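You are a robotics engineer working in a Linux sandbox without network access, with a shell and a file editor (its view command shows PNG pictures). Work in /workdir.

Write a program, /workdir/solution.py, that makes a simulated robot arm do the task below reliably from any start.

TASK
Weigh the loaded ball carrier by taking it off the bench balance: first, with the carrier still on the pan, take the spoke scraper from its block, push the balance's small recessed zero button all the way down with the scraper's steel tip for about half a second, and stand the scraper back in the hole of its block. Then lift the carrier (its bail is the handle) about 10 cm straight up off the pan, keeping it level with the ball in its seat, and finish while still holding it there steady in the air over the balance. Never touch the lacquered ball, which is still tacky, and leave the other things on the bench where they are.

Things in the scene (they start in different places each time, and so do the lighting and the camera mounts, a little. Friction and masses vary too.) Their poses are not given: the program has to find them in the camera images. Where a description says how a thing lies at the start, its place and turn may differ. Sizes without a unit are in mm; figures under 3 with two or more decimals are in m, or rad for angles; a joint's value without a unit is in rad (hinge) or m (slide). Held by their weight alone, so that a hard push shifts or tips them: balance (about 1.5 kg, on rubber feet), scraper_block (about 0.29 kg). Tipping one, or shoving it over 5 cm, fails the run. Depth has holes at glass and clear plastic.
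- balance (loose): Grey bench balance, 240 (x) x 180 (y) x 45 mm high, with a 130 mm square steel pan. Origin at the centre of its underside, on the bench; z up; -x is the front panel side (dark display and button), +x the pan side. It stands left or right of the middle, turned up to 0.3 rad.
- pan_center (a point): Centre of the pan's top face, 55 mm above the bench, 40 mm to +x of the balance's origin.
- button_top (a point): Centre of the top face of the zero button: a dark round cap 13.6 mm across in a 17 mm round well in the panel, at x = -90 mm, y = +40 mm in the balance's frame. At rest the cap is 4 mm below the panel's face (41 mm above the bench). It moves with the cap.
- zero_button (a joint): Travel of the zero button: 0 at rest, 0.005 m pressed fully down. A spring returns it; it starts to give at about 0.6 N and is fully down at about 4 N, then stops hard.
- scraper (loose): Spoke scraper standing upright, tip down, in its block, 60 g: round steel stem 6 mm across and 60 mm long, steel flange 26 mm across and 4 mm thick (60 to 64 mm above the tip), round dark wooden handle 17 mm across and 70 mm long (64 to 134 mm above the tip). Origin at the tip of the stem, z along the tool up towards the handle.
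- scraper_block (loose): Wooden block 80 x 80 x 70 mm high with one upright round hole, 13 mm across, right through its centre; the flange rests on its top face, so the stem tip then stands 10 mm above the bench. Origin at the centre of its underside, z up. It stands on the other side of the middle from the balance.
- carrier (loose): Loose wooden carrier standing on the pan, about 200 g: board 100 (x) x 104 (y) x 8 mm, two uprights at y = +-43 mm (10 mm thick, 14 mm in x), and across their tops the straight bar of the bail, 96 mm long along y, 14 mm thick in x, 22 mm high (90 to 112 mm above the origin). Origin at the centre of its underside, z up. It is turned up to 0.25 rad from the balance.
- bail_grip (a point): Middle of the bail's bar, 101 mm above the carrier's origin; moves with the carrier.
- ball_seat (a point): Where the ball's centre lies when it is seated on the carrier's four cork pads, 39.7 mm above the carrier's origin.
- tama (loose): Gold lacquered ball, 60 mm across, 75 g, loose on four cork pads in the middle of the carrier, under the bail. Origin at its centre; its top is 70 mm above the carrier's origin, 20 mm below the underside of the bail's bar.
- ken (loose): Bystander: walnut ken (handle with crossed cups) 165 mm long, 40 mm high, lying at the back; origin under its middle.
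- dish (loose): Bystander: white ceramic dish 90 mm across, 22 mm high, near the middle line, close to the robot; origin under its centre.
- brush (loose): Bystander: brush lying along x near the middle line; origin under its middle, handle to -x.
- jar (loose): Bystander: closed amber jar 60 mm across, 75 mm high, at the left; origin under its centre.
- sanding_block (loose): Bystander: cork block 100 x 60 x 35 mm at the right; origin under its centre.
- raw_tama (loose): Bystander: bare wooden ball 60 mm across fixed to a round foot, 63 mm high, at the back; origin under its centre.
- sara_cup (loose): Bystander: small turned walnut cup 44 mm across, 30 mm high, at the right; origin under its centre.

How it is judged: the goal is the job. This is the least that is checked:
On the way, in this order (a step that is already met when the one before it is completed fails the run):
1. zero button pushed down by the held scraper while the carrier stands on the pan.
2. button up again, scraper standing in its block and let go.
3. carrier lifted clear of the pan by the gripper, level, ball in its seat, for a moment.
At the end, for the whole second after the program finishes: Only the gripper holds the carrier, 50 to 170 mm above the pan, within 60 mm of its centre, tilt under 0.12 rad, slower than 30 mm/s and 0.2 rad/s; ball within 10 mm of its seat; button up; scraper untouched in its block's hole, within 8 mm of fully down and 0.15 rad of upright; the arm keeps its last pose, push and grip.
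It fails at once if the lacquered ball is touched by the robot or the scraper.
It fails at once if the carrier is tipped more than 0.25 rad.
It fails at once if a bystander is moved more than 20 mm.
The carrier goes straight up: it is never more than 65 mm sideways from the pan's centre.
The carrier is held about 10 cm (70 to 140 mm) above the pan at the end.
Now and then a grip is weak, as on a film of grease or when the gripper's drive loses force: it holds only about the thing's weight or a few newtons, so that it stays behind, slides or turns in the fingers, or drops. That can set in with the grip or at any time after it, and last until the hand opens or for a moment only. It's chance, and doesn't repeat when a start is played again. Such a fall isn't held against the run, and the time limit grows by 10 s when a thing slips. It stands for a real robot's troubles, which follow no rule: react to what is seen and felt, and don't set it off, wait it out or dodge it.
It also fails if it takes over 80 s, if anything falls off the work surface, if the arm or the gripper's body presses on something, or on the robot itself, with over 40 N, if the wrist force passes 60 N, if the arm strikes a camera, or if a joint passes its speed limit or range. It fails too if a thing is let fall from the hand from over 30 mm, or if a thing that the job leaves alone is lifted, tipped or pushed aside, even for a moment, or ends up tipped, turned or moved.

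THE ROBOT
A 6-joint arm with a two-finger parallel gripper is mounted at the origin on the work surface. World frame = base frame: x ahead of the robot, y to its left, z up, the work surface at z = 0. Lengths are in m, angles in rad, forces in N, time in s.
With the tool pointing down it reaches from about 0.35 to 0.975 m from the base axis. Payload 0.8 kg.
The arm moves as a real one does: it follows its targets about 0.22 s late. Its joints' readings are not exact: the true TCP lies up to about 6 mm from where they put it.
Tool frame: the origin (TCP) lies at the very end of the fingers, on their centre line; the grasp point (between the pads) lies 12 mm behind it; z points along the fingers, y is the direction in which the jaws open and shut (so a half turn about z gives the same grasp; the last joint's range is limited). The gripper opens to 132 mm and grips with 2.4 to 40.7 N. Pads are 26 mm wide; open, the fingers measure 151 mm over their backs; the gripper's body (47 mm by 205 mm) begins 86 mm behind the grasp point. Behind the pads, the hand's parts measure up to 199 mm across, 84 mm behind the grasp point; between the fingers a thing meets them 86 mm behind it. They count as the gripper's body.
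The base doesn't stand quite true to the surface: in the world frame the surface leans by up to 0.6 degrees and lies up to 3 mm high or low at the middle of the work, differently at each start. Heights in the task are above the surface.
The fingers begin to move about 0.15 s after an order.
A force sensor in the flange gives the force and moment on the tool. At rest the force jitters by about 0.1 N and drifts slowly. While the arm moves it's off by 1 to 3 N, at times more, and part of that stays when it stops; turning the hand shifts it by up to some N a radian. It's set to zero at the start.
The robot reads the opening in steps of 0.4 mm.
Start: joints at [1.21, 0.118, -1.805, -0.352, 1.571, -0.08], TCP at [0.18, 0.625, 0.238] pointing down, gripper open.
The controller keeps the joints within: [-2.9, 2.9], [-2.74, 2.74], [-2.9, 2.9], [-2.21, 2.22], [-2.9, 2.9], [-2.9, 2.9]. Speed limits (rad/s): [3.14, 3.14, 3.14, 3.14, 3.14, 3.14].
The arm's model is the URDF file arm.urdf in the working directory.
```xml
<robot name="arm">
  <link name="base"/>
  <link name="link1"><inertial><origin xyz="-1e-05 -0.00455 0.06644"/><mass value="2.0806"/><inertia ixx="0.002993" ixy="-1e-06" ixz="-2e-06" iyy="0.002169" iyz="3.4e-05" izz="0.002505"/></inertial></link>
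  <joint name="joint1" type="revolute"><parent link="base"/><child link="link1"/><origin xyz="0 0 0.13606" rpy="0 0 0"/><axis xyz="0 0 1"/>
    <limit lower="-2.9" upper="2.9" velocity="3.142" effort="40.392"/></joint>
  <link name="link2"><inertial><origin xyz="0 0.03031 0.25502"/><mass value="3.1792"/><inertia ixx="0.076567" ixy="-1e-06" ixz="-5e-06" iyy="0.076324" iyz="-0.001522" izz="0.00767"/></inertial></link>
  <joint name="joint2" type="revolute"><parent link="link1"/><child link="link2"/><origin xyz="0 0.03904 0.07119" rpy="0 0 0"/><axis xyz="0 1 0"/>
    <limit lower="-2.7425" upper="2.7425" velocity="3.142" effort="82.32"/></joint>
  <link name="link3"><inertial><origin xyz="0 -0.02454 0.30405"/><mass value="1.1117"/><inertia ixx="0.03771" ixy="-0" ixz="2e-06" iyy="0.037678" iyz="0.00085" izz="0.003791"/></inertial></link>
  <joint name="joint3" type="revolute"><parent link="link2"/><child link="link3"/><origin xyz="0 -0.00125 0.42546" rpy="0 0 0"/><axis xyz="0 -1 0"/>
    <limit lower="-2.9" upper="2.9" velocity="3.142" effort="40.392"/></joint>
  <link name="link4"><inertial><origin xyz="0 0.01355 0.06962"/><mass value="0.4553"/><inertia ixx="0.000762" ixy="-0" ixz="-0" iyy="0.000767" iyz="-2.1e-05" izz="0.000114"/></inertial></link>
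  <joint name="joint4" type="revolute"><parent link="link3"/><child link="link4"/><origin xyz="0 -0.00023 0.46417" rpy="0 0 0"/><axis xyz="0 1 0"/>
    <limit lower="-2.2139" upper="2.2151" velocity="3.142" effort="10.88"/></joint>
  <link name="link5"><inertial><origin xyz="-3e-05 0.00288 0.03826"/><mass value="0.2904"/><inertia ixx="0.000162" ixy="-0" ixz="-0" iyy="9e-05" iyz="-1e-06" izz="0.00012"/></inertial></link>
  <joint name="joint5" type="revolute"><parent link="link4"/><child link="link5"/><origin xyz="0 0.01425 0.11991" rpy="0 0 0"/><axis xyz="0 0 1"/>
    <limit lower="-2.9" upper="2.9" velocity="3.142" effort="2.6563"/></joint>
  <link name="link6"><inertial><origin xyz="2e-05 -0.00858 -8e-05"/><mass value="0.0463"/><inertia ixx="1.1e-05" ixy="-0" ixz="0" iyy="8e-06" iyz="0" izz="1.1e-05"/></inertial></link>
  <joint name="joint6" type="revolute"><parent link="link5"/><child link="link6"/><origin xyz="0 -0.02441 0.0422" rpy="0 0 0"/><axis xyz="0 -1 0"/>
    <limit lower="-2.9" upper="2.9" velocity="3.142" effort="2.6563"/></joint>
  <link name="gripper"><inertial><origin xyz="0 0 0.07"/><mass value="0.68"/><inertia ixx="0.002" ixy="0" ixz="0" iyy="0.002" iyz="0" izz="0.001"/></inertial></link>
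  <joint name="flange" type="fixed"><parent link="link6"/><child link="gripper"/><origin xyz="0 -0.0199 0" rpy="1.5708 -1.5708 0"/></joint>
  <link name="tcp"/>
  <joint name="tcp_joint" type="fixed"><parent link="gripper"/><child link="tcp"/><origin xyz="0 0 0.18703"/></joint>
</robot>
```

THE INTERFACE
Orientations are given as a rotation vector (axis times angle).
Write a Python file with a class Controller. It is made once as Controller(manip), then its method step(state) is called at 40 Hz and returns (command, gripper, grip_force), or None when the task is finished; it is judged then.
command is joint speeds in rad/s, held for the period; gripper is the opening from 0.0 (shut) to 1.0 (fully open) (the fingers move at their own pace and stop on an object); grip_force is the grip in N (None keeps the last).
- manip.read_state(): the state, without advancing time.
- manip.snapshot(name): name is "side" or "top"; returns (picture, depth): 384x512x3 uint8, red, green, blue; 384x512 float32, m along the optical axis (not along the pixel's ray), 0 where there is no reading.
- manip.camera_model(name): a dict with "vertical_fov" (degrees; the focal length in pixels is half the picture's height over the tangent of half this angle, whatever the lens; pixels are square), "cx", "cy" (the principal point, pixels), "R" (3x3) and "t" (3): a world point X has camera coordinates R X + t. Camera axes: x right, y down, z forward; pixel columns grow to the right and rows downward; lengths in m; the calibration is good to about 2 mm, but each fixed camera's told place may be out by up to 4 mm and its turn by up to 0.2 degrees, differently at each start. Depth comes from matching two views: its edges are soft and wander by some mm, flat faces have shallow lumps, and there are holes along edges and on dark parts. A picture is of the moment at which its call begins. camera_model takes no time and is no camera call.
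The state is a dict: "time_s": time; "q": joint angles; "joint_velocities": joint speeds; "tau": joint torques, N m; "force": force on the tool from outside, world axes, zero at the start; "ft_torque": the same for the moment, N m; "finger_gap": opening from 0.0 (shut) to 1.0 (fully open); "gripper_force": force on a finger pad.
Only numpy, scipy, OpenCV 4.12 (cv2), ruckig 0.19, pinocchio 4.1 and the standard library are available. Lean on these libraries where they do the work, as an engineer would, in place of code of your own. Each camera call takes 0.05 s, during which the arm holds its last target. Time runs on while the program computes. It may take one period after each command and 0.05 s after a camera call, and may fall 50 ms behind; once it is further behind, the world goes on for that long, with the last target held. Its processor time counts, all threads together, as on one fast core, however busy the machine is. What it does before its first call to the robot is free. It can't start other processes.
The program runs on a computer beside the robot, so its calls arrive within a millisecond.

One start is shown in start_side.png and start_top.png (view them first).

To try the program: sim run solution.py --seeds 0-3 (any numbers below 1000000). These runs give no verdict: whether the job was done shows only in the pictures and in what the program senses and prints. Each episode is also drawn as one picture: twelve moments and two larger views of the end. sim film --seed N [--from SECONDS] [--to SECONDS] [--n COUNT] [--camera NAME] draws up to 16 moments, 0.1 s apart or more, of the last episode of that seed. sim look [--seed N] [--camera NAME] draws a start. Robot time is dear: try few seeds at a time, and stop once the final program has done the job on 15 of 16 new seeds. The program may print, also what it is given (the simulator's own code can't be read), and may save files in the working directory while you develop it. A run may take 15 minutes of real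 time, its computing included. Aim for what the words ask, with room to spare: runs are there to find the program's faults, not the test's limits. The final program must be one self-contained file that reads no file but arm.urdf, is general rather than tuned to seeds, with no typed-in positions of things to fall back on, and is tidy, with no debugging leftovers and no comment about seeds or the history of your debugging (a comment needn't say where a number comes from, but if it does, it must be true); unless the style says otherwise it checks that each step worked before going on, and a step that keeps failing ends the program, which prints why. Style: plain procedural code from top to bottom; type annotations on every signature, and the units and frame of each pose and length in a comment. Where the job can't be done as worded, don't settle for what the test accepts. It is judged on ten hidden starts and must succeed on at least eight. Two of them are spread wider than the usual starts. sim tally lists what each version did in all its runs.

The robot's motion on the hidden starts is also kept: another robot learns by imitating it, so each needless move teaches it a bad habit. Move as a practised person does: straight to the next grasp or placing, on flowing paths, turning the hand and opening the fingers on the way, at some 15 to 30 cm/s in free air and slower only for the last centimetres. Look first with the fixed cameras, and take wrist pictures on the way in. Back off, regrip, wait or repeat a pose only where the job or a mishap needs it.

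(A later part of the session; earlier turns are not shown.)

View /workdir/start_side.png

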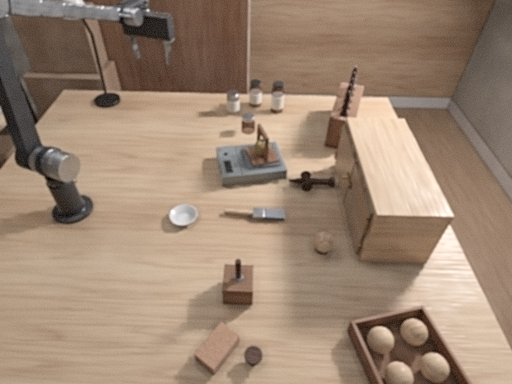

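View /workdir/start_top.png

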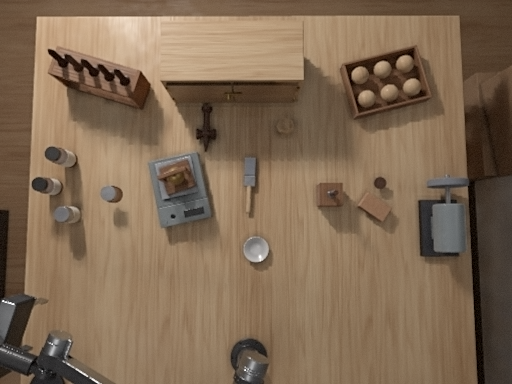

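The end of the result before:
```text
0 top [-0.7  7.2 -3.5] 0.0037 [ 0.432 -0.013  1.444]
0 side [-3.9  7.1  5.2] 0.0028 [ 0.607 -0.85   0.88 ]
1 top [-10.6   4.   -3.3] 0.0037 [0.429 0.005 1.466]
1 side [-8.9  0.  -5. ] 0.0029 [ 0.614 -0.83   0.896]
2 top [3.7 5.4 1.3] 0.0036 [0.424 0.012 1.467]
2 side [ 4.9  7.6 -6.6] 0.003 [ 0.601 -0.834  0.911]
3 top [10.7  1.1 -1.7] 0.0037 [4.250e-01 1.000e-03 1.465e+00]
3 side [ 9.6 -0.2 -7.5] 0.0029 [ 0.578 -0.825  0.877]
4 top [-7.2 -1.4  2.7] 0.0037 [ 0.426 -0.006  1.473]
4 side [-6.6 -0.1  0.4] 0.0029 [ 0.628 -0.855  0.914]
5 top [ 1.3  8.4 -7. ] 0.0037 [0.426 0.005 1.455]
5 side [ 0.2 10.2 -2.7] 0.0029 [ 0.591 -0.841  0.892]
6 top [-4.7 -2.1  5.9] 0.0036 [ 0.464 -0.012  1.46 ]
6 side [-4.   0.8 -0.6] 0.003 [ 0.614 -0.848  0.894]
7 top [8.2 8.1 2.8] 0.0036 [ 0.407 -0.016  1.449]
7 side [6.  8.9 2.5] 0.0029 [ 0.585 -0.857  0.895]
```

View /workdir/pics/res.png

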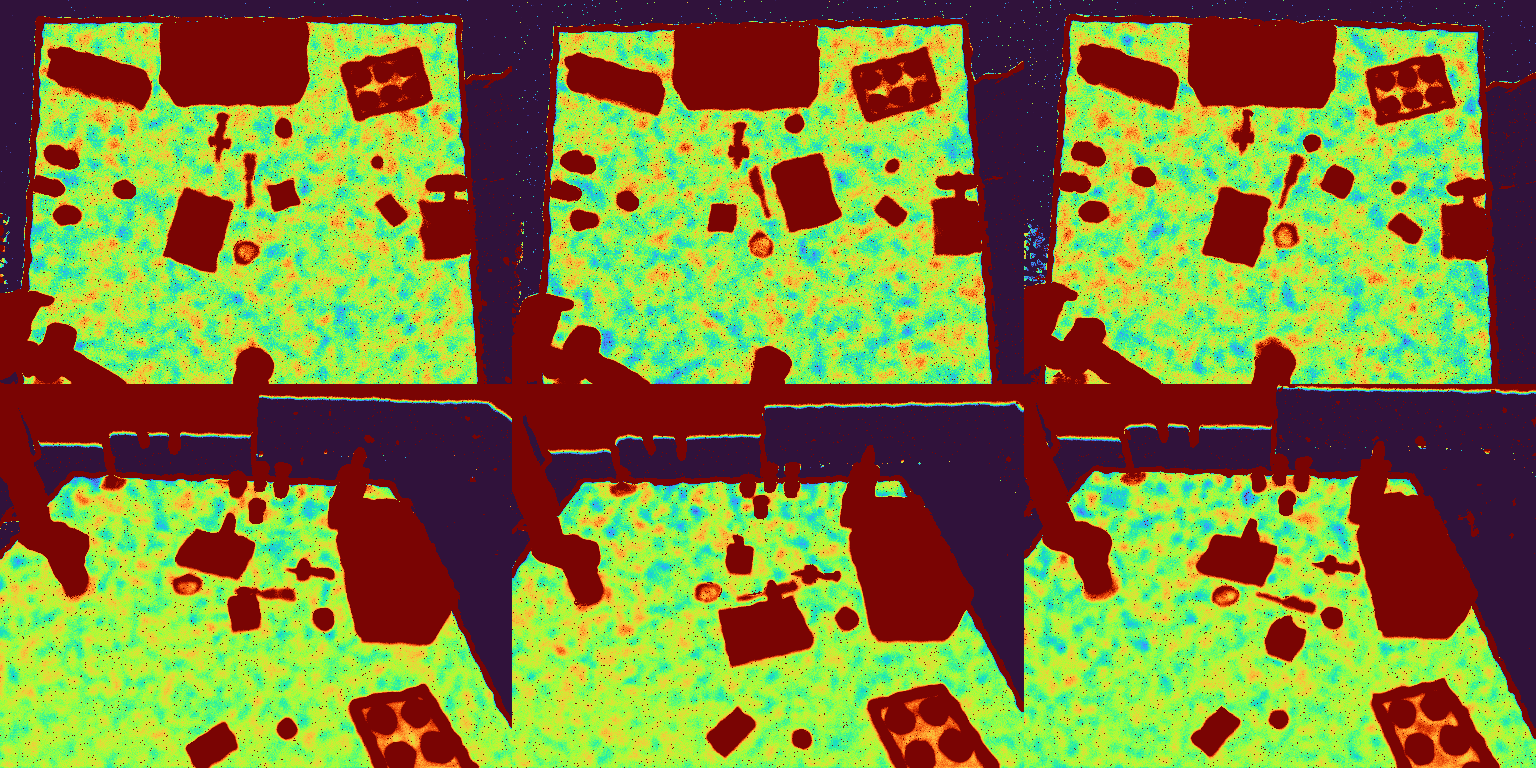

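```bash
cd /workdir; cat > per.py <<'E'
from __future__ import annotations
from dataclasses import dataclass
from typing import Callable
import cv2, numpy as np
from scipy.optimize import least_squares
Array=np.ndarray
UP=np.array([0.,0,1])
class Failure(Exception): pass

@dataclass
class Camera:
    name: str
    focal: float
    centre: Array
    R: Array
    t: Array

def make_camera(name, model):
    focal = 192.0/np.tan(np.radians(model["vertical_fov"])/2)
    return Camera(name, focal, np.array([model["cx"], model["cy"]]), np.array(model["R"]), np.array(model["t"]))

def project(cam, points):
    local = points@cam.R.T+cam.t
    return cam.focal*local[..., :2]/local[..., 2:]+cam.centre

def point_cloud(cam, depth):
    rows, cols = np.indices(depth.shape)
    local = np.stack([(cols-cam.centre[0])/cam.focal*depth, (rows-cam.centre[1])/cam.focal*depth, depth], -1)
    return (local-cam.t)@cam.R

def fit_bench(cloud):
    p = cloud[::3, ::3].reshape(-1, 3)
    p = p[(p[:,0]>.25)&(p[:,0]<.8)&(abs(p[:,1])<.45)&(abs(p[:,2])<.03)]
    design = np.c_[p[:, :2], np.ones(len(p))]
    keep = np.ones(len(p), bool)
    for _ in range(4):
        plane = np.linalg.lstsq(design[keep], p[keep, 2], rcond=None)[0]
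        keep = abs(design@plane-p[:, 2])<.008
    return plane

def on_bench(plane, xy, height):
    return np.array([xy[0], xy[1], plane[:2]@xy[:2]+plane[2]+height])

def turn(yaw):
    c,s=np.cos(yaw),np.sin(yaw)
    return np.array([[c,-s,0],[s,c,0],[0,0,1.]])

CELL=.004; ORG=np.array([.2,-.6]); 
def height_map(cloud, depth, plane):
    from scipy import ndimage as ni
    p=cloud[depth>0]
    h=p[:,2]-p[:,:2]@plane[:2]-plane[2]
    ij=np.round((p[:,:2]-ORG)/CELL).astype(int)
    ok=(ij>=0).all(1)&(ij<(175,300)).all(1)
    H=np.full((175,300),-1.,np.float32)
    np.maximum.at(H,(ij[ok,0],ij[ok,1]),h[ok].astype(np.float32))
    idx=ni.distance_transform_edt(H<-.5,return_distances=False,return_indices=True)
    return H[idx[0],idx[1]]

def match_shape(H, shape, half, yaws, cap):
    n=int(half/CELL); g=np.arange(-n,n+1)*CELL; X,Y=np.meshgrid(g,g,indexing='ij')
    best=(np.inf,None)
    Hc=np.minimum(H,cap)
    for yaw in yaws:
        c,s=np.cos(yaw),np.sin(yaw)
        T,M=shape(c*X+s*Y,-s*X+c*Y)
        r=cv2.matchTemplate(Hc,T.astype(np.float32),cv2.TM_SQDIFF,mask=M.astype(np.float32))/M.sum()
        i,j=np.unravel_index(r.argmin(),r.shape)
        if r[i,j]<best[0]: best=(r[i,j],np.r_[ORG+CELL*np.array([i+n,j+n]),yaw])
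    return best[1],np.sqrt(max(best[0],0))
def balance_shape(x,y):
    d=np.maximum(abs(x)-.12,abs(y)-.09)
    T=.045*np.clip(.5-d/.012,0,1)
    T[(abs(x-.04)<.06)&(abs(y)<.06)]=.062
    return T,d<.018
def block_shape(x,y):
    d=np.maximum(abs(x),abs(y))-.04
    T=.07*np.clip(.5-d/.012,0,1)+.03*np.exp(-(x*x+y*y)/.01**2)
    return T,d<.018

def box(centre,size,yaw):
    s=np.array([[i,j,k] for i in(-.5,.5) for j in(-.5,.5) for k in (-.5,.5)])
    return centre+(s*size)@turn(yaw).T
RING=np.array([[np.cos(a),np.sin(a),0] for a in np.arange(16)*np.pi/8])
def cyl(base,d,z0,z1):
    return np.vstack([base+RING*d/2+UP*z0,base+RING*d/2+UP*z1])

def inset(cam, solid, pixels):
    hull=cv2.convexHull(project(cam,solid).astype(np.float32))[:,0].astype(float)
    edge=np.roll(hull,-1,0)-hull
    length=np.linalg.norm(edge,axis=1); ok=length>1e-3
    normal=edge[ok][:,::-1]*(-1,1)/length[ok,None]
    return (pixels@normal.T-(hull[ok]*normal).sum(1)).min(1)
def pixels_in(cam, solid, margin=0.):
    uv=project(cam,solid)
    lo=np.maximum(np.floor(uv.min(0)-abs(margin)),0).astype(int); hi=np.minimum(np.ceil(uv.max(0)+abs(margin))+1,(512,384)).astype(int)
    px=np.mgrid[lo[0]:hi[0],lo[1]:hi[1]].reshape(2,-1).T
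    return px[inset(cam,solid,px)>-margin]
BLUR={'top':.4,'side':.5}
def layers(cam,solids,px):
    out=[];free=np.ones(len(px))
    for s in solids:
        a=.5+.5*np.tanh(inset(cam,s,px)/(2*BLUR[cam.name]))
        out.append(a*free); free=free*(1-a)
    return np.stack(out+[free],1)
def misfit(cam,img,solids,px):
    A=layers(cam,solids,px); b=img[px[:,1],px[:,0]].astype(float)
    col=np.linalg.solve(A.T@A+1e-3*np.eye(A.shape[1]),A.T@b)
    return (A@col-b).ravel()
def fit(res,starts,step):
    p=min(starts,key=lambda p:np.sum(res(p)**2))
    r=least_squares(lambda d:res(p+(d-1)*step),np.ones(len(p)),diff_step=.05,loss='soft_l1',f_scale=10,max_nfev=12,xtol=1e-2,ftol=1e-4)
    return p+(r.x-1)*step, np.sqrt(np.mean(r.fun**2))
def grid(c,r,n):
    g=np.linspace(-r,r,n)
    return [c+np.r_[a,b,np.zeros(len(c)-2)] for a in g for b in g]
E
cat > t1.py <<'E'
from per import *
import pickle,time
tiles=[]
for i in range(8):
    d=pickle.load(open(f'data/s{i}.pkl','rb'))
    t=time.process_time()
    cam=make_camera('top',d['top_m']); img,dep=d['top'][0]
    cl=point_cloud(cam,dep); pl=fit_bench(cl); H=height_map(cl,dep,pl)
    bal,e1=match_shape(H,balance_shape,.175,np.arange(-.5,.51,.04),.065)
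    blk,e2=match_shape(H,block_shape,.085,np.arange(-.8,.8,.1),.11)
    print(i,bal.round(3),e1,blk.round(3),e2,time.process_time()-t)
    row=[]
    for c in('top','side'):
        cam=make_camera(c,d[c+'_m']); img,dep=d[c][0]; pl=fit_bench(point_cloud(cam,dep))
        B=on_bench(pl,bal,0)
        for P in (B+turn(bal[2])@[-.09,.04,.045],B+turn(bal[2])@[.04,0,.09],on_bench(pl,blk,.09)):
            u,v=project(cam,P).round().astype(int)
            row.append(cv2.resize(img[v-25:v+25,u-25:u+25,::-1],None,fx=5,fy=5,interpolation=cv2.INTER_NEAREST))
    tiles.append(np.vstack(row))
cv2.imwrite('pics/t.png',np.hstack(tiles))
E
python3 t1.py
```

View /workdir/pics/t.png

```text
0 [ 0.456  0.184 -0.3  ] 0.008737728166777066 [ 0.576 -0.12   0.3  ] 0.011193625268988148 0.323916321
1 [ 0.584 -0.144  0.26 ] 0.008243539989753423 [ 0.496  0.156 -0.1  ] 0.012296156866136238 0.2748201910000001
2 [ 0.46   0.132 -0.22 ] 0.007260903272708531 [ 0.628 -0.228 -0.4  ] 0.017656465959203137 0.26529427000000005
3 [ 0.572 -0.22   0.06 ] 0.007591106803437972 [ 0.452  0.124 -0.4  ] 0.013137508358044017 0.261806129
4 [ 0.576  0.332 -0.26 ] 0.008602254963632783 [ 0.52  -0.128 -0.3  ] 0.015334765978529535 0.2507568539999996
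5 [ 0.548 -0.248 -0.1  ] 0.006897088211777111 [ 0.5    0.312 -0.4  ] 0.015120712877328548 0.28239967900000007
6 [ 0.572  0.14  -0.1  ] 0.007364218458987494 [ 0.588 -0.24  -0.1  ] 0.013430817777550301 0.26827399699999965
7 [ 0.552 -0.172 -0.18 ] 0.006650165647713846 [0.632 0.232 0.3  ] 0.015114801184859177 0.25194285400000016
```

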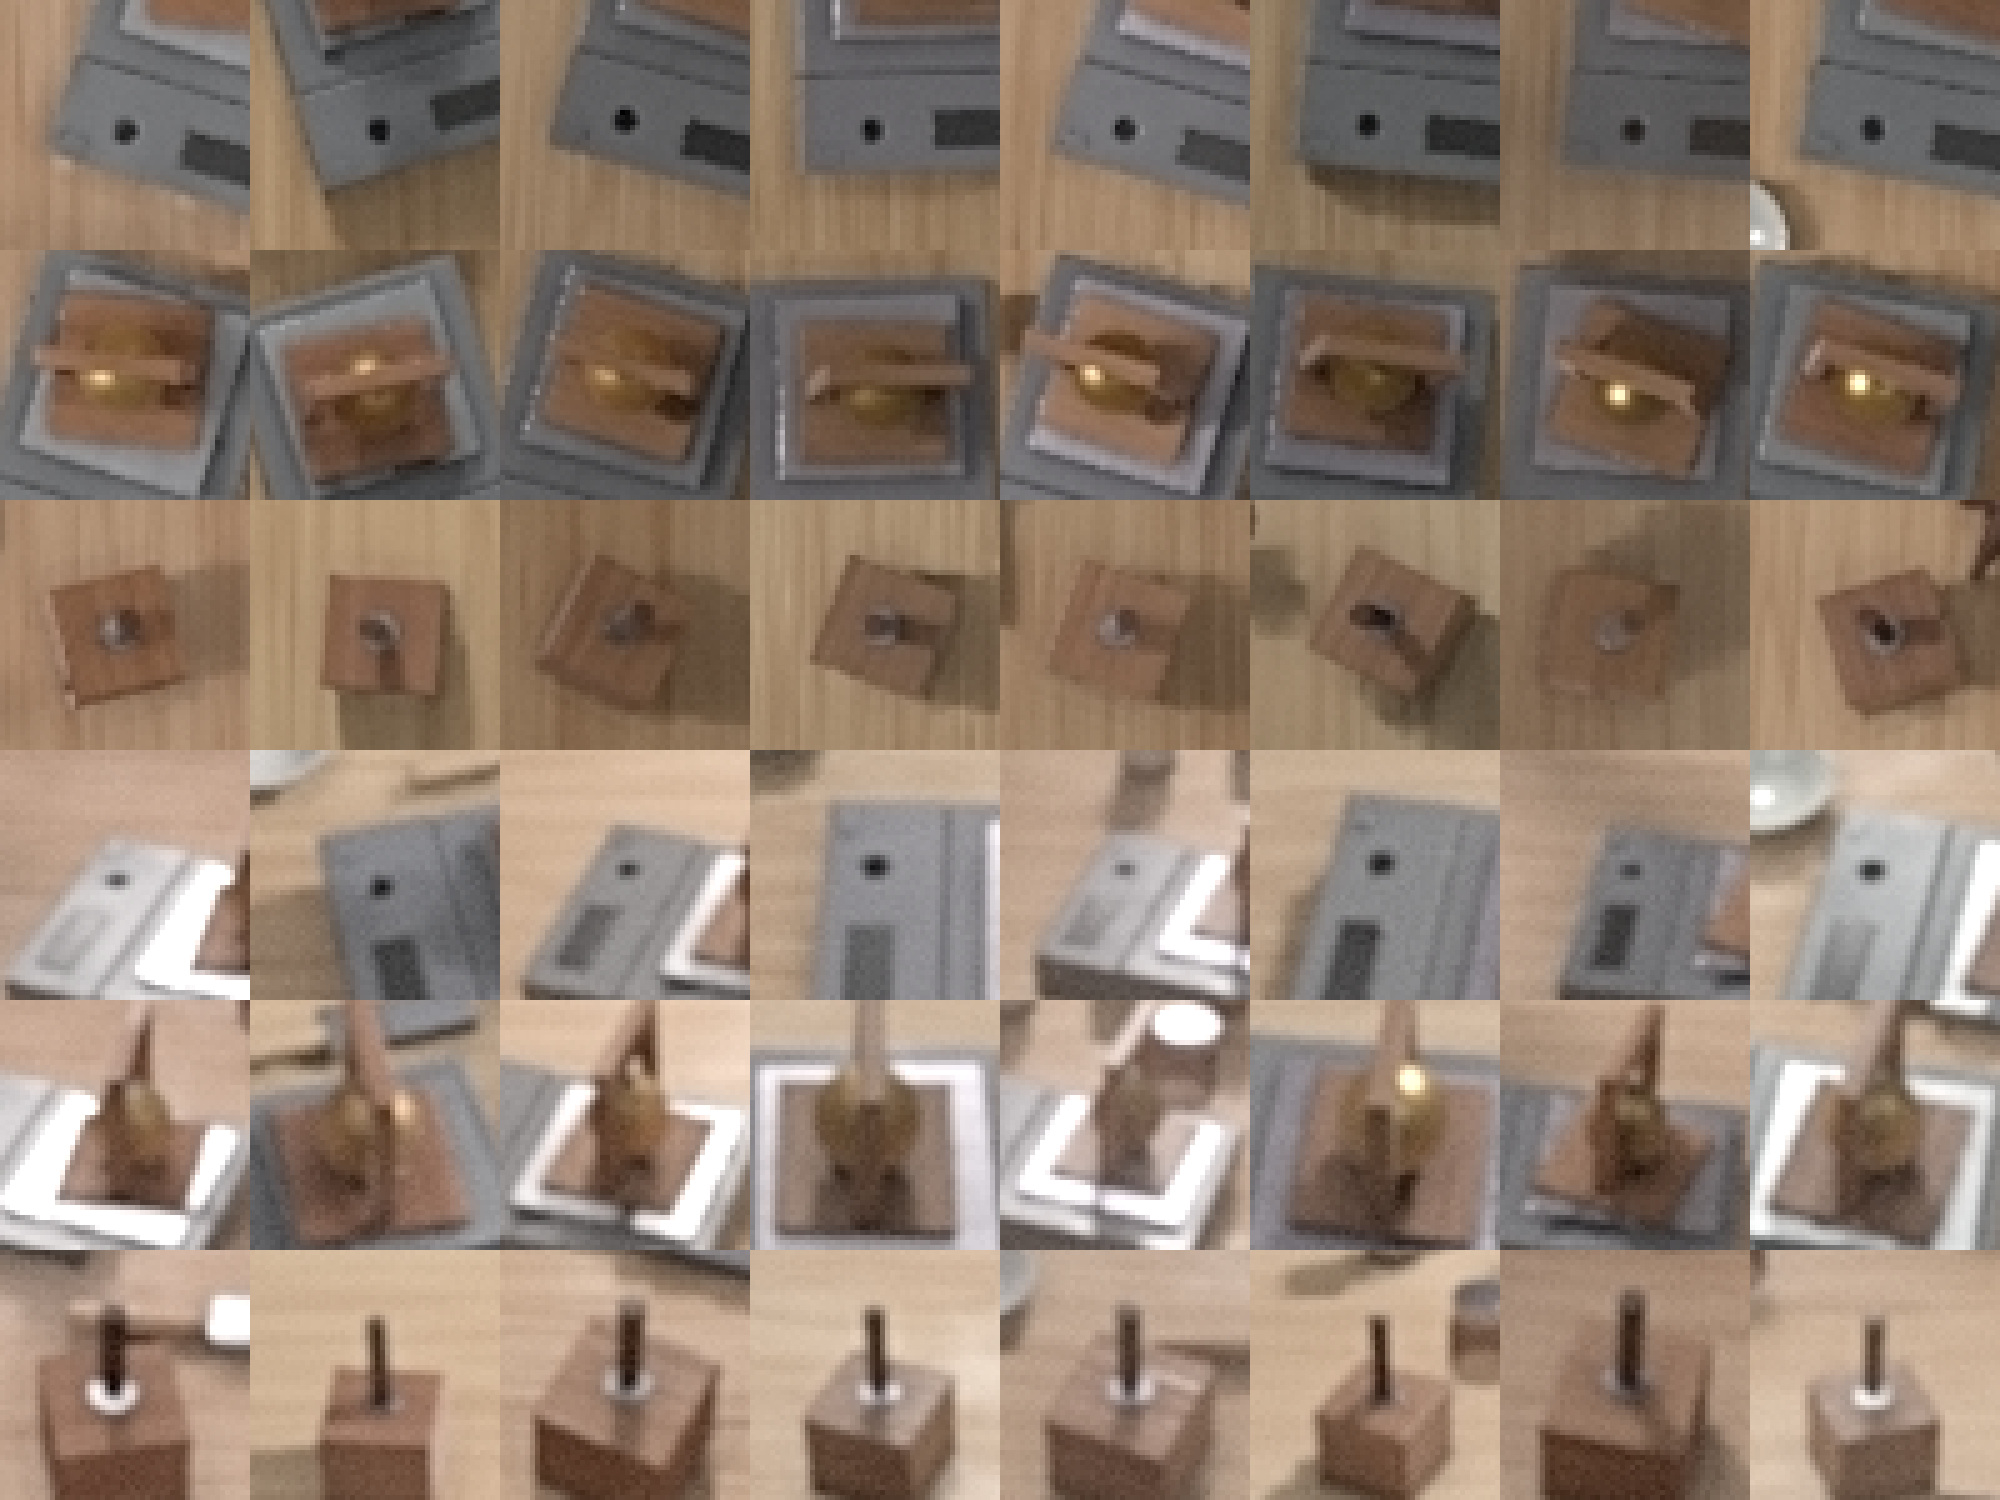

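```bash
cd /workdir; cat >> per.py <<'E'

def find_spot(cam,img,plane,guess,height,diam,search):
    near=on_bench(plane,guess,height)
    px=pixels_in(cam,cyl(near,2*search+diam,0,0))
    res=lambda p:misfit(cam,img,[cyl(on_bench(plane,p,height),diam,0,0)],px)
    p=min(grid(guess[:2],search,7),key=lambda p:np.sum(res(p)**2))
    px=pixels_in(cam,cyl(on_bench(plane,p,height),diam+.018,0,0))
    return fit(res,[p],.002)
def scraper_solids(tip):
    return [cyl(tip,.017,.134,.134),cyl(tip,.017,.064,.134),cyl(tip,.026,.060,.064)]
def find_scraper(cam,img,plane,blk):
    def region(p,m):
        tip=on_bench(plane,p,.01)
        return pixels_in(cam,np.vstack([cyl(tip,.026+m,.062,.062),cyl(tip,.017+m,.134,.134)]))
    def res(p):
        top=box(on_bench(plane,p,.07),(.08,.08,0),blk[2])
        return misfit(cam,img,scraper_solids(on_bench(plane,p,.01))+[top],px)
    px=region(blk,.035)
    p=min(grid(blk[:2],.012,7),key=lambda p:np.sum(res(p)**2))
    px=region(p,.016)
    return fit(res,[p],.002)
def chroma(img):
    f=img.astype(np.float32)+1
    return (255*f/f.sum(2,keepdims=True)*3)
def find_block(cam,img,plane,blk):
    px=pixels_in(cam,box(on_bench(plane,blk,.035),(.11,.11,.07),blk[2]))
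    px=px[inset(cam,cyl(on_bench(plane,blk,.0),.04,.07,.144),px)<0]
    c=chroma(img)
    res=lambda p:misfit(cam,c,[box(on_bench(plane,p,.035),(.08,.08,.07),p[2])],px)
    return fit(res,[blk],np.array([.002,.002,.04]))
def carrier_solids(o,yaw):
    R=turn(yaw)
    return [box(o+UP*.101,(.014,.096,.022),yaw),box(o+R@[0,.043,.05],(.014,.01,.084),yaw),box(o+R@[0,-.043,.05],(.014,.01,.084),yaw),box(o+UP*.004,(.1,.104,.008),yaw)]
def find_carrier(cam,img,plane,bal):
    pan=on_bench(plane,bal[:2]+turn(bal[2])[:2,0]*.04,.055)
    px=pixels_in(cam,box(pan-.005*UP,(.145,.165,0),bal[2]))
    c=chroma(img); warm=np.clip(c[...,:1]-c[...,2:],0,100)
    def res(p):
        a=1-layers(cam,carrier_solids(on_bench(plane,p,.055),p[2]),px)[:,-1]
        A=np.c_[a,1-a]; b=warm[px[:,1],px[:,0],0]
        return A@np.linalg.solve(A.T@A,A.T@b)-b
    return fit(res,[np.r_[pan[:2],bal[2]+a] for a in(-.3,-.15,0,.15,.3)],np.array([.002,.002,.04]))
def overlay(cam,img,solids,centre,n=25,k=5):
    u,v=project(cam,centre).round().astype(int)
    t=cv2.resize(img[v-n:v+n,u-n:u+n,::-1].astype(np.uint8),None,fx=k,fy=k,interpolation=cv2.INTER_CUBIC)
    for s in solids:
        h=cv2.convexHull((((project(cam,s)-(u-n,v-n)+.5)*k-.5)*16).astype(np.int32))
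        cv2.polylines(t,[h],True,(0,255,0),1,cv2.LINE_AA,4)
    return t
E
cat > t1.py <<'E'
from per import *
import pickle,time
np.set_printoptions(suppress=True,linewidth=200)
tiles=[]
for i in range(8):
    d=pickle.load(open(f'data/s{i}.pkl','rb'))
    cam=make_camera('top',d['top_m']); img,dep=d['top'][0]
    cl=point_cloud(cam,dep); pl=fit_bench(cl); H=height_map(cl,dep,pl)
    bal,e1=match_shape(H,balance_shape,.175,np.arange(-.5,.51,.04),.065)
    blk,e2=match_shape(H,block_shape,.085,np.arange(-.8,.8,.1),.11)
    row=[];o={}
    t=time.process_time()
    for c in('top','side'):
        cam=make_camera(c,d[c+'_m']); img,dep=d[c][0]; pl=fit_bench(point_cloud(cam,dep))
        b,e=find_spot(cam,img,pl,bal[:2]+turn(bal[2])[:2,:2]@[-.09,.04],.044,.016,.015)
        k,e=find_block(cam,img,pl,blk)
        s,e=find_scraper(cam,img,pl,k)
        ca,e=find_carrier(cam,img,pl,bal)
        o[c]=(b,k,s,ca)
        row.append(overlay(cam,img,[cyl(on_bench(pl,b,.044),.016,0,0)],on_bench(pl,b,.044)))
        row.append(overlay(cam,img,scraper_solids(on_bench(pl,s,.01))+[box(on_bench(pl,k,.035),(.08,.08,.07),k[2])],on_bench(pl,s,.08)))
        row.append(overlay(cam,img,carrier_solids(on_bench(pl,ca,.055),ca[2]),on_bench(pl,ca,.09)))
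    print(i,'side-top',*[((a-b)*1000).round(1) for a,b in zip(o['side'],o['top'])],'scr-blk',*[((o[c][2]-o[c][1][:2])*1000).round(1) for c in o],round(time.process_time()-t,2))
    tiles.append(np.vstack(row))
cv2.imwrite('pics/t.png',np.hstack(tiles))
E
OMP_NUM_THREADS=1 python3 t1.py
```

View /workdir/pics/t.png

```text
0 side-top [-3.9 -4.6] [ -5.2  -0.2 -15.9] [-2.5  4.5] [ -1.1   4.7 -16.9] scr-blk [-2.7 -0.1] [0.  4.6] 0.33
1 side-top [ 4.1 -5.5] [  0.4  -6.9 133.4] [ 18.8 -10.7] [ 3.4 -5.5  5.9] scr-blk [-12.5   2.4] [ 5.9 -1.3] 0.31
2 side-top [-4.   8.9] [  2.4   3.9 -23.1] [ 3.7 12.7] [-4.8 13.1 48.2] scr-blk [-2.7  4.5] [-1.4 13.3] 0.28
3 side-top [0.2 4.6] [ 0.5  0.1 18.3] [ 2.1 33.1] [-0.   6.8  0.6] scr-blk [ -3.5 -18.8] [-1.9 14.3] 0.29
4 side-top [-2.4  6.1] [  2.7  -1.3 -16.4] [ 0.  10.4] [  2.9  19.3 133.6] scr-blk [0.5 6.5] [-2.2 18.2] 0.29
5 side-top [-0.1  2.9] [ -0.4   1.7 115. ] [0.2 2.5] [-0.   2.2 -3.5] scr-blk [ 0.3 -4.3] [ 1.  -3.5] 0.27
6 side-top [2.7 9.5] [-0.   5.4 15.9] [-3.4 11.7] [ 5.1 10.   3.4] scr-blk [  3.6 -10.3] [ 0.3 -3.9] 0.29
7 side-top [-1.8  2.1] [ -1.    1.1 -65.9] [-2.7  7.7] [ 0.   3.9 21.4] scr-blk [0.8 2.6] [-0.9  9.2] 0.27
```

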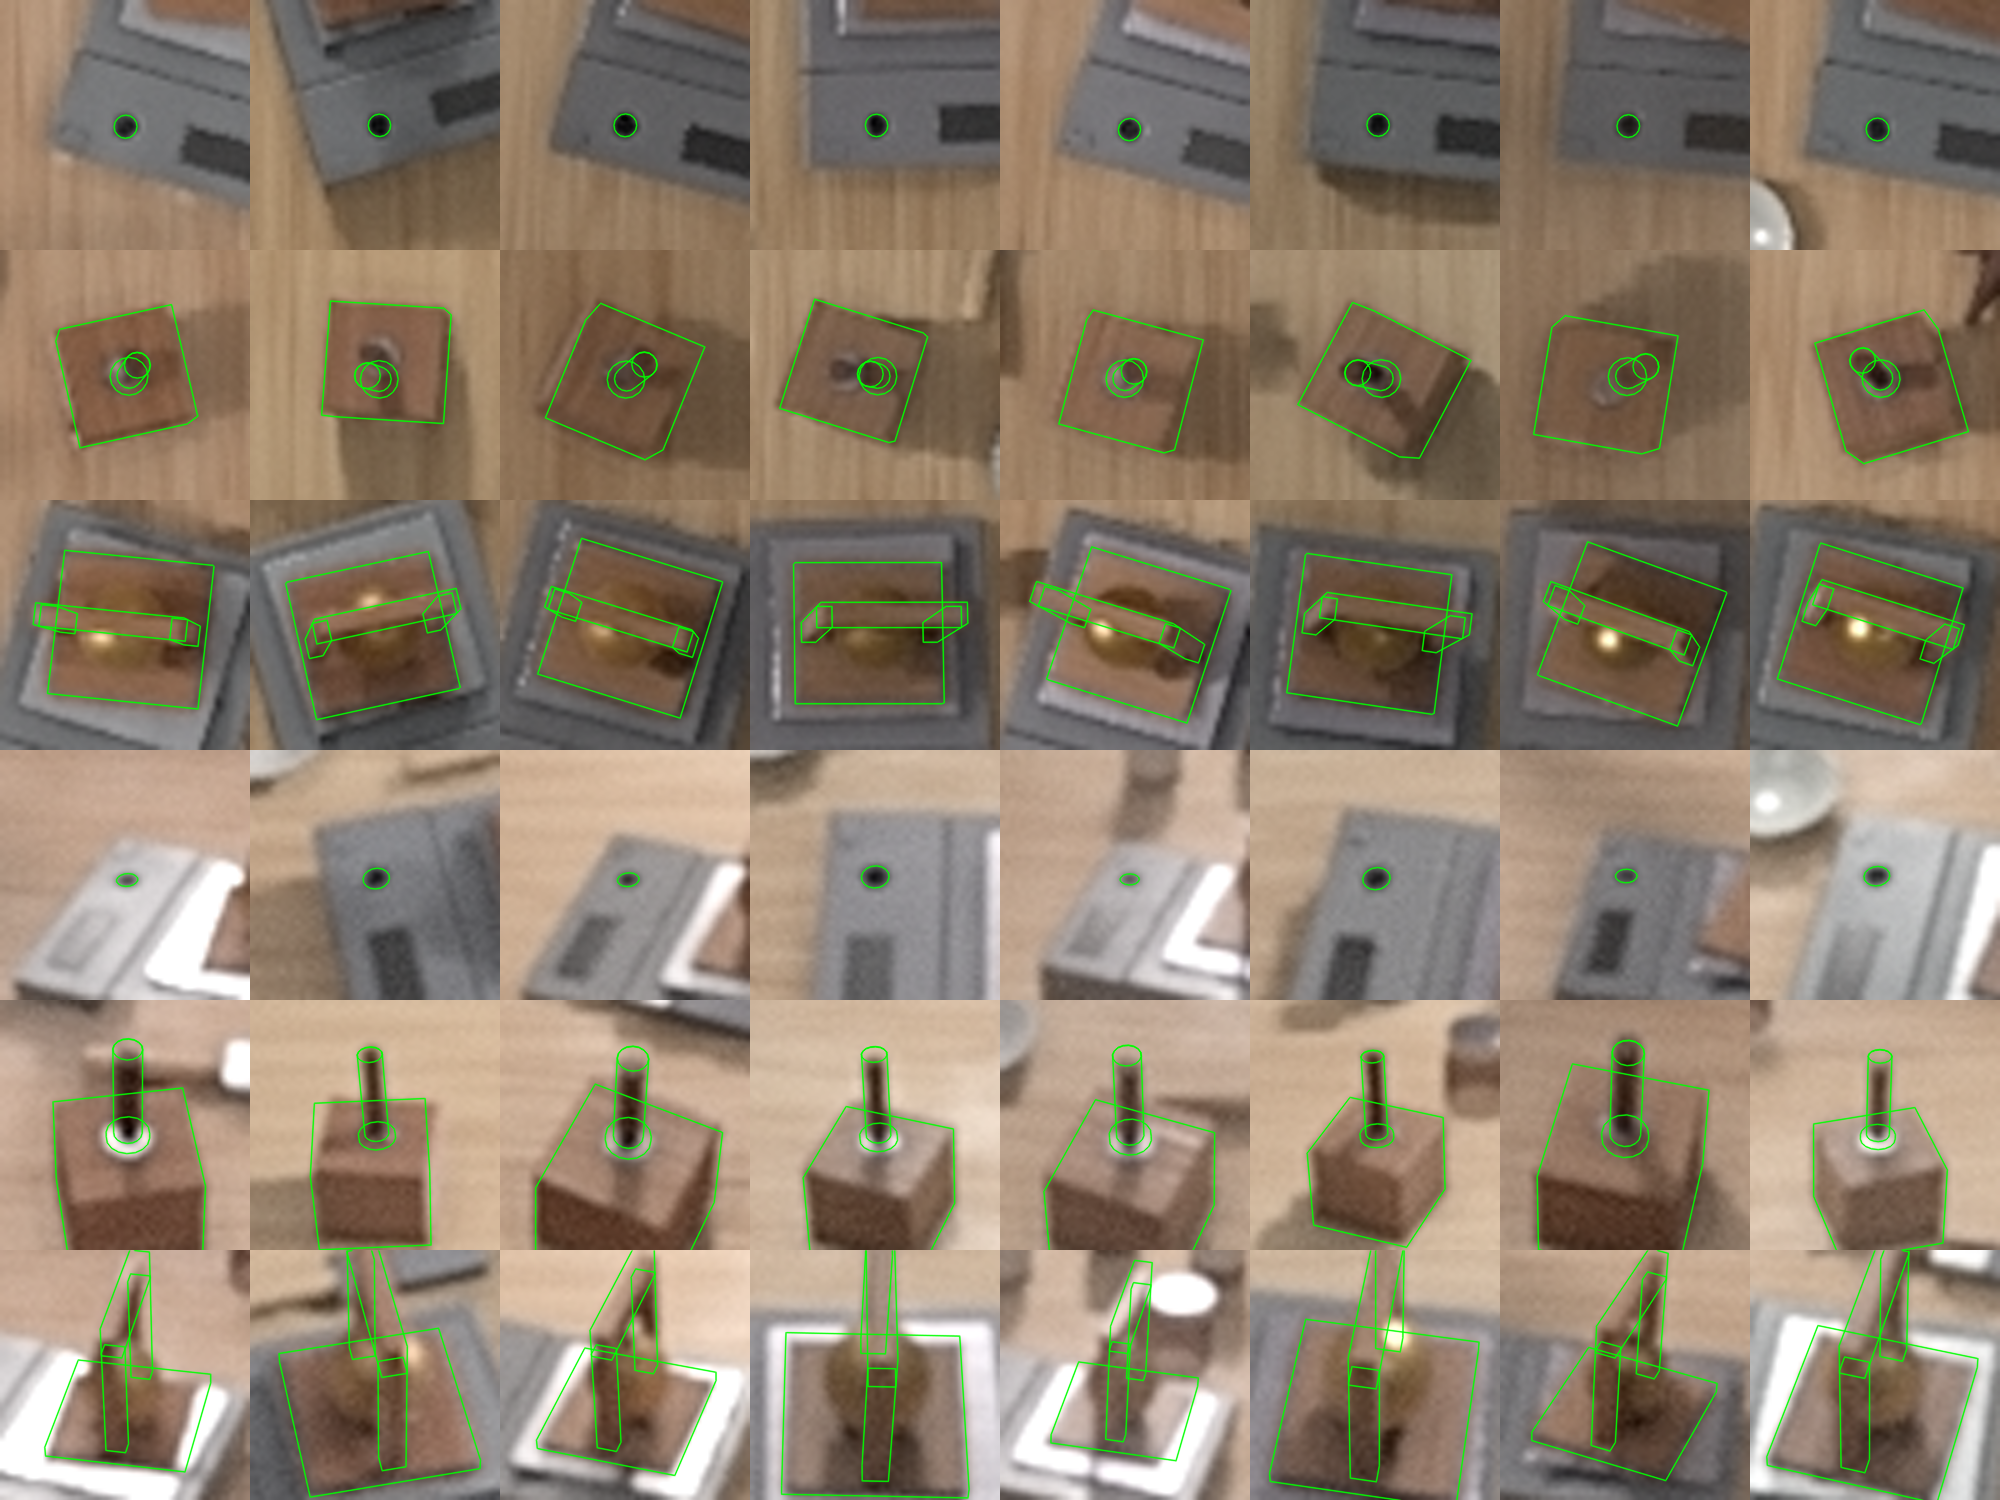

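```bash
cd /workdir; cat > ex_tail.py <<'E'
import pinocchio as pin, pickle, time
MODEL=pin.buildModelFromUrdf('arm.urdf'); DATA=MODEL.createData(); TCP=MODEL.getFrameId('tcp')
def fk(q):
    pin.framesForwardKinematics(MODEL,DATA,q); M=DATA.oMf[TCP]; return M.translation.copy(),M.rotation.copy()
def down(yaw): return turn(yaw)@np.array([[0,1,0],[1,0,0],[0,0,-1.]])
def ik(q,p,R):
    q=q.copy()
    for _ in range(5):
        p0,R0=fk(q); e=np.r_[p-p0,pin.log3(R@R0.T)]
        if abs(e).max()<1e-6:break
        q+=np.linalg.solve(pin.computeFrameJacobian(MODEL,DATA,q,TCP,pin.LOCAL_WORLD_ALIGNED),e)
    return q
class Controller:
    def __init__(s,m): s.m=m; s.g=s.run(); s.log=[]; s.pics=[]; s.open=1.; s.qc=None; s.tag=''
    def step(s,st):
        s.st=st
        if s.qc is None: s.qc=st['q'].copy(); s.p,R=fk(s.qc); s.yaw=np.arctan2(R[1,1],R[0,1]); print(s.p,R); s.flip=abs(s.yaw)>np.pi/2
        s.log.append(dict(st,qc=s.qc.copy(),tag=s.tag,open=s.open))
        try: next(s.g)
        except StopIteration:
            pickle.dump((s.log,s.pics,s.info),open('data/ex_%d.pkl'%time.time_ns(),'wb')); return None
        q=ik(s.qc,s.p,down(s.yaw)); v=np.clip((q-s.qc)*40,-2.5,2.5); s.qc=s.qc+v/40
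        return v,s.open,30.
    def go(s,p,T,yaw=None,wait=.6):
        p0,y0=s.p.copy(),s.yaw; yaw=y0 if yaw is None else yaw+s.base; n=int(T*40)
        for i in range(1,n+1):
            u=i/n;u=u**3*(10-15*u+6*u*u); s.p=p0+(p-p0)*u; s.yaw=y0+(yaw-y0)*u; yield
        for i in range(int(wait*40)): yield
    def snap(s,tag): s.pics.append((tag,s.m.read_state(),s.m.snapshot('side'),s.m.snapshot('top'))); s.tag=tag
    def run(s):
        s.base=np.pi*np.sign(s.yaw) if s.flip else 0
        s.snap('start')
        cam=make_camera('top',s.m.camera_model('top')); img,dep=s.pics[0][3]
        cl=point_cloud(cam,dep); pl=fit_bench(cl); H=height_map(cl,dep,pl)
        bal,e1=match_shape(H,balance_shape,.175,np.arange(-.5,.51,.04),.065)
        blk,e2=match_shape(H,block_shape,.085,np.arange(-.8,.8,.1),.11)
        b,e=find_spot(cam,img,pl,bal[:2]+turn(bal[2])[:2,:2]@[-.09,.04],.044,.016,.015)
        k,e=find_block(cam,img,pl,blk); ca,e=find_carrier(cam,img,pl,bal)
        s.info=dict(pl=pl,b=b,k=k,ca=ca,bal=bal,top=s.m.camera_model('top'),side=s.m.camera_model('side'))
        s.open=.45
        yield from s.go(on_bench(pl,k,.25),3,0,0)
        yield from s.go(on_bench(pl,k,.17),.8); s.snap('above')
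        yield from s.go(on_bench(pl,k,.09),1); s.snap('around')
        s.open=0
        yield from s.go(s.p,.6); s.snap('closed')
        yield from s.go(on_bench(pl,k,.19),1); s.snap('out')
        yield from s.go(on_bench(pl,b,.19),2,None,0)
        yield from s.go(on_bench(pl,b,.08+.06),.8); s.snap('hover')
        yield from s.go(s.p,1.5,np.pi/2); s.snap('hover90')
        yield from s.go(s.p,1.5,0,1); s.snap('hover0')
        f0=s.st['force'].copy()
        for i in range(200):
            s.p=s.p-UP*.01/40; yield
            if s.st['force'][2]-f0[2]>7: break
        yield from s.go(s.p,.2); s.snap('pressed')
        yield from s.go(on_bench(pl,b,.19),.8,None,0)
        yield from s.go(on_bench(pl,k,.19),2,None,0)
        yield from s.go(on_bench(pl,k,.16),.6); s.snap('overhole')
        f0=s.st['force'].copy()
        for i in range(200):
            s.p=s.p-UP*.03/40; yield
            if s.st['force'][2]-f0[2]>5: break
        s.snap('in'); s.open=.45
        yield from s.go(s.p,.3)
        yield from s.go(on_bench(pl,k,.22),1,None,0)
        yield from s.go(on_bench(pl,ca,.22),2,ca[2],0)
        yield from s.go(on_bench(pl,ca,.148),1); s.snap('bail'); s.open=0
        yield from s.go(s.p,.6)
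        yield from s.go(s.p+.1*UP,1.5); s.snap('up')
E
cat per.py ex_tail.py > ex.py; sim run ex.py --seeds 0-1; ls data pics
```

```text
seed 0: ran (38.27 s, 0.32 s of it while the program computed)
  peaks (forces smoothed over 0.04 s; joint_speed as a share of its limit): {'wrist_N': 11.33, 'joint_speed': 0.61}
  printed:
    [0.17887455 0.6209946  0.2304805 ] [[ 2.76111003e-01  9.61105797e-01 -6.19365779e-03]
     [ 9.60826754e-01 -2.76180104e-01 -2.31624661e-02]
     [-2.39721455e-02  4.44379635e-04 -9.99712528e-01]]
seed 1: ran (38.7 s, 0.25 s of it while the program computed)
  peaks (forces smoothed over 0.04 s; joint_speed as a share of its limit): {'wrist_N': 13.99, 'joint_speed': 0.61}
  printed:
    [0.17407147 0.61853284 0.22487456] [[ 0.27167049  0.96232159 -0.01150203]
     [ 0.96187459 -0.27189673 -0.02948635]
     [-0.03150271 -0.00305294 -0.999499  ]]
seed 0 drawn, picture: /workdir/pics/film_10_0.png
seed 1 drawn, picture: /workdir/pics/film_10_1.png
2 run
data:
ex_1799216316934234509.pkl
ex_1799216321765053047.pkl
s0.pkl
s1.pkl
s2.pkl
s3.pkl
s4.pkl
s5.pkl
s6.pkl
s7.pkl

pics:
all_side.png
all_top.png
film_10_0.png
film_10_1.png
res.png
t.png
z_side.png
z_top.png
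```

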